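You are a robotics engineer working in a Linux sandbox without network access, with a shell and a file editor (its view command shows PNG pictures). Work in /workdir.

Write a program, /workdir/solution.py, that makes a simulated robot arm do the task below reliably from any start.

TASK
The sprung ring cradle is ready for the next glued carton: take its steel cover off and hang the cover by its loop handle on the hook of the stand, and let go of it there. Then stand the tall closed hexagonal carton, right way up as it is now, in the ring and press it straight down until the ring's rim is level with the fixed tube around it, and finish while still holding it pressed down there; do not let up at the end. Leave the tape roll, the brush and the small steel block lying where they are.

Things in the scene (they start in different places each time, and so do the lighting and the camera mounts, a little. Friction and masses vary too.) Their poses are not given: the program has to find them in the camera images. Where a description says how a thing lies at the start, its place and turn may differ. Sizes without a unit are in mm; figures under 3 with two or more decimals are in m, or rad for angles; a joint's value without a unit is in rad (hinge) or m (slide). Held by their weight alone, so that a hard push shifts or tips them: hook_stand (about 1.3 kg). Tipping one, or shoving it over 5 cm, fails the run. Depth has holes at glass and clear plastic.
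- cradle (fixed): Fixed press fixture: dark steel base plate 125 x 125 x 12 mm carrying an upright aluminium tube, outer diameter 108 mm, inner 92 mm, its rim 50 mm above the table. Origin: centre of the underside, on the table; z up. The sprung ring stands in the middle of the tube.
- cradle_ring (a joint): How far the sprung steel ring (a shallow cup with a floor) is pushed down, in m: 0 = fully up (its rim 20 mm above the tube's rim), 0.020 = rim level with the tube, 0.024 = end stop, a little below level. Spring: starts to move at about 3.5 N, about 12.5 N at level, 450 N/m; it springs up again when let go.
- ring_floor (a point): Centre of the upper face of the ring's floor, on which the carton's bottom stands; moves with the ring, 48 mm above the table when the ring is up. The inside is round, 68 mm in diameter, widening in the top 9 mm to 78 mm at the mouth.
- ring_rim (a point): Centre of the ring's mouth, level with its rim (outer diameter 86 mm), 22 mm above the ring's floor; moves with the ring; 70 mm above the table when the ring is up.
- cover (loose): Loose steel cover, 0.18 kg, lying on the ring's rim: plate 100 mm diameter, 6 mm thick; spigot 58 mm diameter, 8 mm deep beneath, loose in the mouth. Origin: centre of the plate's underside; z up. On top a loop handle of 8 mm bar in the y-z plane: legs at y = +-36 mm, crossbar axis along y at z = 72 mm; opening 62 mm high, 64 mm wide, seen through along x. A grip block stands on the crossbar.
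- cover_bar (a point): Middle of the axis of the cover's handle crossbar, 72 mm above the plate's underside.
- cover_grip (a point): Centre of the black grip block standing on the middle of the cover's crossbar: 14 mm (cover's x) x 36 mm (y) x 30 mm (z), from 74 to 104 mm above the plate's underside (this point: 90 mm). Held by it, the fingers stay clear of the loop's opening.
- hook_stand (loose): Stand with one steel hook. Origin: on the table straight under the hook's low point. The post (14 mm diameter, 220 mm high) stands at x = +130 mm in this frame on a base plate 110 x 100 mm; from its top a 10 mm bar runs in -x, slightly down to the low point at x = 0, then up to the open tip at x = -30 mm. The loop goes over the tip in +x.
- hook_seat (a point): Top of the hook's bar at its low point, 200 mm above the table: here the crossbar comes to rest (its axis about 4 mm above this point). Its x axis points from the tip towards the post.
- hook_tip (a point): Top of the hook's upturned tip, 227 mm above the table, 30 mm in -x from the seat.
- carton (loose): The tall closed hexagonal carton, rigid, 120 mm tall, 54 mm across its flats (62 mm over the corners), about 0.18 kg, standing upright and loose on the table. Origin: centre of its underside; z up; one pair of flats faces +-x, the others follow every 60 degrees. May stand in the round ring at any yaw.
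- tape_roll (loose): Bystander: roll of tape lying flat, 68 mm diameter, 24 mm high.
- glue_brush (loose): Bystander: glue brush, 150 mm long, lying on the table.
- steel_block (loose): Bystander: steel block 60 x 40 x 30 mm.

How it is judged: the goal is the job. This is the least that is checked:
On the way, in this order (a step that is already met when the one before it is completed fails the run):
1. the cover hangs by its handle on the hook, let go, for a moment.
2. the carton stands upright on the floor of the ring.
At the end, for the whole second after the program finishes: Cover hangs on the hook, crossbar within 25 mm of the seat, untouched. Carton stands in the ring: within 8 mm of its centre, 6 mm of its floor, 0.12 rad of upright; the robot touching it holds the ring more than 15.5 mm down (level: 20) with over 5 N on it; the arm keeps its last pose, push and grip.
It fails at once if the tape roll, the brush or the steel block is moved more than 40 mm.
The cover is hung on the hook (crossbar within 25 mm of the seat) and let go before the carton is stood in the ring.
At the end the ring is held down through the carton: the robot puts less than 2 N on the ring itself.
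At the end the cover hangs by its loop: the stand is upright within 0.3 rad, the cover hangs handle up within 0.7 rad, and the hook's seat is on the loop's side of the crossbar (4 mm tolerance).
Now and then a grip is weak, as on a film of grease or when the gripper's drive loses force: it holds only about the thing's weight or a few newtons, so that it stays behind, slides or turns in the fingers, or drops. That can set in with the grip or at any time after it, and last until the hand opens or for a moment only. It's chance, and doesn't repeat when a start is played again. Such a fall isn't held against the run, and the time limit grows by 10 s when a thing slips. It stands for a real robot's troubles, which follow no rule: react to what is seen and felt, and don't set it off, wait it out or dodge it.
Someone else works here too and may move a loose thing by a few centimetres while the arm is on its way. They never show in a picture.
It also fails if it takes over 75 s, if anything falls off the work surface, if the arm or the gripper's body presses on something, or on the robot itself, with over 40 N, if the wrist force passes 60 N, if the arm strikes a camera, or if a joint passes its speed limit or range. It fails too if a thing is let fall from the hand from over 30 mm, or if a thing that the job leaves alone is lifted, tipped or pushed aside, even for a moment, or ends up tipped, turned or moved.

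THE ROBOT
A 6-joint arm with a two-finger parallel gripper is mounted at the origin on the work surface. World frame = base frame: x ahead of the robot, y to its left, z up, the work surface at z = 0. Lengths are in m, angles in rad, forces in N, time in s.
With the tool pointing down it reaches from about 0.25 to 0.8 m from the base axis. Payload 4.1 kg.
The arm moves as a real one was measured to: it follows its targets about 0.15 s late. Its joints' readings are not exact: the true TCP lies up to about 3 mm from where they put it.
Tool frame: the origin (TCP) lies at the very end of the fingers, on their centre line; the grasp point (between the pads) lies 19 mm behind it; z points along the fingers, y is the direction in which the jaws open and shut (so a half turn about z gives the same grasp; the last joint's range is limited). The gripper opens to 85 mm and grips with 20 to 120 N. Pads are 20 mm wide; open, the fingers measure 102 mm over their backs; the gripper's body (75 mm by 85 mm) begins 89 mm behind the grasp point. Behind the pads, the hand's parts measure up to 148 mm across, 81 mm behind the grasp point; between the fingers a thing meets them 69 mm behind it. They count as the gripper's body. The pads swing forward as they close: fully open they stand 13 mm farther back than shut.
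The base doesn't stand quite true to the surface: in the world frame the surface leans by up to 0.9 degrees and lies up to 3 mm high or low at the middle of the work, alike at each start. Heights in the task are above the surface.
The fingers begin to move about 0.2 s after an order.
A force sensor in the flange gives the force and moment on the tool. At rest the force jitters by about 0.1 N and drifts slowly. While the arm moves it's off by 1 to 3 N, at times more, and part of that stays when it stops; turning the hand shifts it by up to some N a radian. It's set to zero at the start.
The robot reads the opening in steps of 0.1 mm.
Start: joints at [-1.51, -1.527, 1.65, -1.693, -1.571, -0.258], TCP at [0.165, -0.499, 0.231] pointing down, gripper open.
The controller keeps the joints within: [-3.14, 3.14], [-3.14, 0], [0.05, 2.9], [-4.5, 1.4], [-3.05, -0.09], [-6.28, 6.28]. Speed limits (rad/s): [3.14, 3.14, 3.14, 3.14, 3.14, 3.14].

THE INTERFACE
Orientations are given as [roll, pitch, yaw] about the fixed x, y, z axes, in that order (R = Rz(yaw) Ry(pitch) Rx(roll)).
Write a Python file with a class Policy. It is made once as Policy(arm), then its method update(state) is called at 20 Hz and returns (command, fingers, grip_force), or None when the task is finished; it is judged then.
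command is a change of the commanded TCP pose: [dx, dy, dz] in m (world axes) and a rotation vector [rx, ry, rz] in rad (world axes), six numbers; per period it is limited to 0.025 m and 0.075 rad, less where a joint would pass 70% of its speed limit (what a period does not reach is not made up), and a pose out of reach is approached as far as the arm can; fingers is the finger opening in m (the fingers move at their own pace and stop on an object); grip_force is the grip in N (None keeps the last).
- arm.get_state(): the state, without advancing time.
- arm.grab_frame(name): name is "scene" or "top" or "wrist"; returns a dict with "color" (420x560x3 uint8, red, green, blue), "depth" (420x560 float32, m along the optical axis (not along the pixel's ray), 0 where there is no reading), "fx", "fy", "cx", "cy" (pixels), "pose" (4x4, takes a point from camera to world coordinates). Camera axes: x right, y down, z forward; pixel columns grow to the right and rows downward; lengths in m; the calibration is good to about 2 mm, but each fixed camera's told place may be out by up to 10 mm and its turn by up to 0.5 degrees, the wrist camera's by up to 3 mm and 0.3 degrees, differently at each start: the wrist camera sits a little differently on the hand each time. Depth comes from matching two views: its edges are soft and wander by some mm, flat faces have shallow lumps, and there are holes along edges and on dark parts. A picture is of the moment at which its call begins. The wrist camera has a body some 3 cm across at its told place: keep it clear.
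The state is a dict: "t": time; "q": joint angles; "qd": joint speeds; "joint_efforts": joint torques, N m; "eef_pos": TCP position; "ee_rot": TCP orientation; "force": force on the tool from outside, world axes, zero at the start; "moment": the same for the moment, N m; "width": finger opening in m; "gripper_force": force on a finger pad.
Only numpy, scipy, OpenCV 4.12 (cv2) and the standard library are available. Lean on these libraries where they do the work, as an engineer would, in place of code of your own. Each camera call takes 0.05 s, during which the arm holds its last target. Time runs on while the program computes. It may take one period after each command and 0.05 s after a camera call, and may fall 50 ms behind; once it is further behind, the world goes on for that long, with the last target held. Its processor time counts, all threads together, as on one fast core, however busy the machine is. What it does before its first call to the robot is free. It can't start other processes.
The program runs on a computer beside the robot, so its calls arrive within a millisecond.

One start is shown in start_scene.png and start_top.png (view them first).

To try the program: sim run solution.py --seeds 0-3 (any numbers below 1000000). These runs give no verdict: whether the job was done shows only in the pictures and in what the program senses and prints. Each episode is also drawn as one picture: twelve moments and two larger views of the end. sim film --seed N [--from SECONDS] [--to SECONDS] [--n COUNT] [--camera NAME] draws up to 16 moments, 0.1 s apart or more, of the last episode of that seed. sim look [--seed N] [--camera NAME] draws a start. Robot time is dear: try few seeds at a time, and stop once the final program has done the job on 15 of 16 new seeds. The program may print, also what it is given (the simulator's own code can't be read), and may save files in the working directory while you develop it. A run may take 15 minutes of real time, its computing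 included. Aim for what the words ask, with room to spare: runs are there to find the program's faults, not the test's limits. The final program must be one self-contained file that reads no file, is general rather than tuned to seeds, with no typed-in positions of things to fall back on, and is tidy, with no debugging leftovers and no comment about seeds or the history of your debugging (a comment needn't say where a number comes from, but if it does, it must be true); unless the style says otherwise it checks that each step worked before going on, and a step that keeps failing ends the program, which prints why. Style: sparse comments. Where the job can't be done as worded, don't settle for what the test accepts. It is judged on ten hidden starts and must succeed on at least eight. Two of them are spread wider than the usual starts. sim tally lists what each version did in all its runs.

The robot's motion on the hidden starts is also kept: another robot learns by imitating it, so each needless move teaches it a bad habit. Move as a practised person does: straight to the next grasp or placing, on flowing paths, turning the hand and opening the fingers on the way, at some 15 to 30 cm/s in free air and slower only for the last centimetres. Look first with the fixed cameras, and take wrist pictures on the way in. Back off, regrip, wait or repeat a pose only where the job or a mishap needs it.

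View /workdir/start_scene.png

View /workdir/start_top.png

```bash
cd /workdir; ls -la; sim --help; sim run --help; sim look --help; sim film --help; nproc; python3 -V
```

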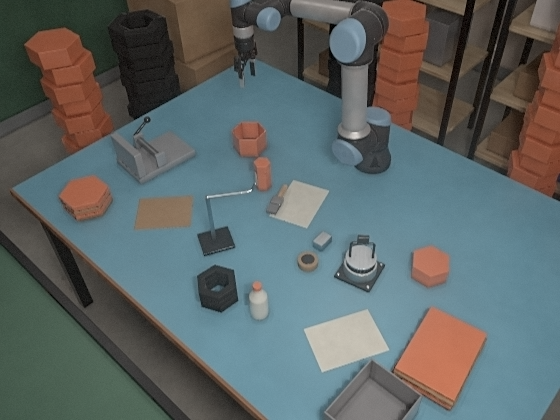

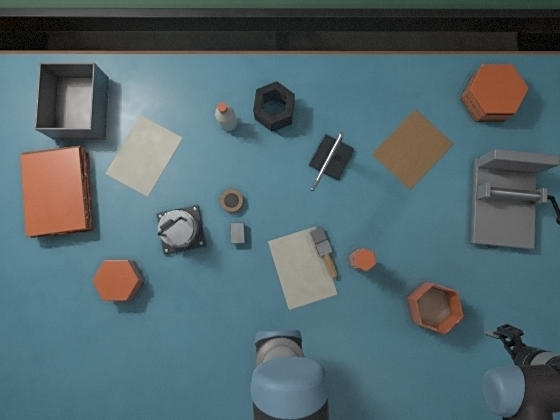

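```text
total 616
drwxr-xr-x  3 agent agent   4096 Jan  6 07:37 .
drwxr-xr-x 23 root  root    4096 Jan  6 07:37 ..
drwxr-xr-x  2 agent agent   4096 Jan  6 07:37 pics
-rw-r--r--  1 agent agent 321449 Jan  1  1970 start_scene.png
-rw-r--r--  1 agent agent 294734 Jan  1  1970 start_top.png
usage: sim [-h] {run,look,film,tally} ...

positional arguments:
  {run,look,film,tally}

options:
  -h, --help            show this help message and exit
usage: sim run [-h] [--seeds SEEDS] [--film] program

positional arguments:
  program

options:
  -h, --help     show this help message and exit
  --seeds SEEDS
  --film
usage: sim look [-h] [--seed SEED] [--camera CAMERA]

options:
  -h, --help       show this help message and exit
  --seed SEED
  --camera CAMERA
usage: sim film [-h] [--seed SEED] [--from START] [--to STOP] [--n N]
                [--camera CAMERA]

options:
  -h, --help       show this help message and exit
  --seed SEED
  --from START
  --to STOP
  --n N
  --camera CAMERA
4
Python 3.13.15
```

```bash
cd /workdir; mkdir -p dev data; cat > dev/grab.py <<'E'
import numpy as np, pickle, os, glob
class Policy:
    def __init__(s, arm):
        s.arm=arm
    def update(s, st):
        d={n:s.arm.grab_frame(n) for n in ("scene","top","wrist")}
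        d['top2']=s.arm.grab_frame('top')
        d['state']=st
        n=len(glob.glob('/workdir/data/start_*.pkl'))
        pickle.dump(d,open('/workdir/data/start_%d.pkl'%n,'wb'))
        if n==0:
            print(st)
            for k in ("scene","top","wrist"):
                print(k,{a:b for a,b in d[k].items() if a not in('color','depth')})
        return None
E
time sim run dev/grab.py --seeds 0-11; ls data pics; python3 -c "import matplotlib; print(1)"; sim tally
```

```text
seed 0: ran (1.5 s)
  peaks (forces smoothed over 0.04 s; joint_speed as a share of its limit): {'wrist_N': 0.02, 'joint_speed': 0.0}
seed 1: ran (1.5 s)
  peaks (forces smoothed over 0.04 s; joint_speed as a share of its limit): {'wrist_N': 0.02, 'joint_speed': 0.0}
seed 2: ran (1.5 s)
  peaks (forces smoothed over 0.04 s; joint_speed as a share of its limit): {'wrist_N': 0.02, 'joint_speed': 0.0}
seed 3: ran (1.5 s)
  peaks (forces smoothed over 0.04 s; joint_speed as a share of its limit): {'wrist_N': 0.02, 'joint_speed': 0.0}
  printed:
    {'t': 0.0, 'q': array([-1.510092, -1.527096,  1.649592, -1.6932  , -1.570776, -0.258096]), 'qd': array([-2.28074964e-04,  5.04432278e-04,  4.04750581e-04, -3.37213802e-05,
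           -3.58822023e-05, -1.85891911e-04]), 'joint_efforts': array([-5.51193214e-02, -2.54640270e+01, -2.29082765e+01, -2.49289496e+00,
            6.37678669e-03, -6.17565715e-03]), 'eef_pos': array([ 0.16455409, -0.49853615,  0.23116058]), 'ee_rot': array([-3.14154943e+00,  8.40805070e-05, -1.25199600e+00]), 'force': array([0., 0., 0.]), 'moment': array([-0.00548163,  0.00085857,  0.00417879]), 'gripper_force': 0.0, 'width': 0.085412}
    scene {'fx': 556.7469666018013, 'fy': 556.7469666018013, 'cx': 288.4924290046407, 'cy': 201.90643056785214, 'pose': array([[-0.69350141,  0.52739494, -0.49082622,  1.42710838],
           [ 0.72011784,  0.48657743, -0.49464402,  0.90648731],
           [-0.02204779, -0.69648904, -0.71722863,  1.45681615],
           [ 0.        ,  0.        ,  0.        ,  1.        ]])}
    top {'fx': 432.8368986575286, 'fy': 432.8368986575286, 'cx': 287.3662012169445, 'cy': 210.71702723282758, 'pose': array([[ 0.02342866, -0.9918356 ,  0.12535244,  0.35008488],
           [-0.99971091, -0.02392113, -0.00242466,  0.01869707],
           [ 0.00540343, -0.12525939, -0.99210931,  1.30379782],
           [ 0.        ,  0.        ,  0.        ,  1.        ]])}
    wrist {'fx': 315.7858641653964, 'fy': 315.7858641653964, 'cx': 283.192951855673, 'cy': 205.72175045044713, 'pose': array([[-0.95018225, -0.30067649, -0.08214226,  0.20128815],
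           [-0.31169048,  0.91518012,  0.25552767, -0.57077888],
           [-0.0016562 ,  0.26840081, -0.9633059 ,  0.42012683],
           [ 0.        ,  0.        ,  0.        ,  1.        ]])}
seed 4: ran (1.5 s)
  peaks (forces smoothed over 0.04 s; joint_speed as a share of its limit): {'wrist_N': 0.02, 'joint_speed': 0.0}
seed 5: ran (1.5 s)
  peaks (forces smoothed over 0.04 s; joint_speed as a share of its limit): {'wrist_N': 0.02, 'joint_speed': 0.0}
seed 6: ran (1.5 s)
  peaks (forces smoothed over 0.04 s; joint_speed as a share of its limit): {'wrist_N': 0.02, 'joint_speed': 0.0}
seed 7: ran (1.5 s)
  peaks (forces smoothed over 0.04 s; joint_speed as a share of its limit): {'wrist_N': 0.02, 'joint_speed': 0.0}
seed 8: ran (1.5 s)
  peaks (forces smoothed over 0.04 s; joint_speed as a share of its limit): {'wrist_N': 0.02, 'joint_speed': 0.0}
seed 9: ran (1.5 s)
  peaks (forces smoothed over 0.04 s; joint_speed as a share of its limit): {'wrist_N': 0.02, 'joint_speed': 0.0}
seed 10: ran (1.5 s)
  peaks (forces smoothed over 0.04 s; joint_speed as a share of its limit): {'wrist_N': 0.02, 'joint_speed': 0.0}
seed 11: ran (1.5 s)
  peaks (forces smoothed over 0.04 s; joint_speed as a share of its limit): {'wrist_N': 0.02, 'joint_speed': 0.0}
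12 run
data:
start_0.pkl
start_1.pkl
start_10.pkl
start_11.pkl
start_2.pkl
start_3.pkl
start_4.pkl
start_5.pkl
start_6.pkl
start_7.pkl
start_8.pkl
start_9.pkl

pics:
version 1, dev/grab.py: 12 runs, on seeds 0-11; peak wrist force 0 N, highest fall 0 mm, largest shift of a thing to be left alone 0 mm
The program as it stands hasn't run.

real	0m14.283s
user	0m0.024s
sys	0m0.005s
Traceback (most recent call last):
  File "<string>", line 1, in <module>
    import matplotlib; print(1)
    ^^^^^^^^^^^^^^^^^
ModuleNotFoundError: No module named 'matplotlib'
```

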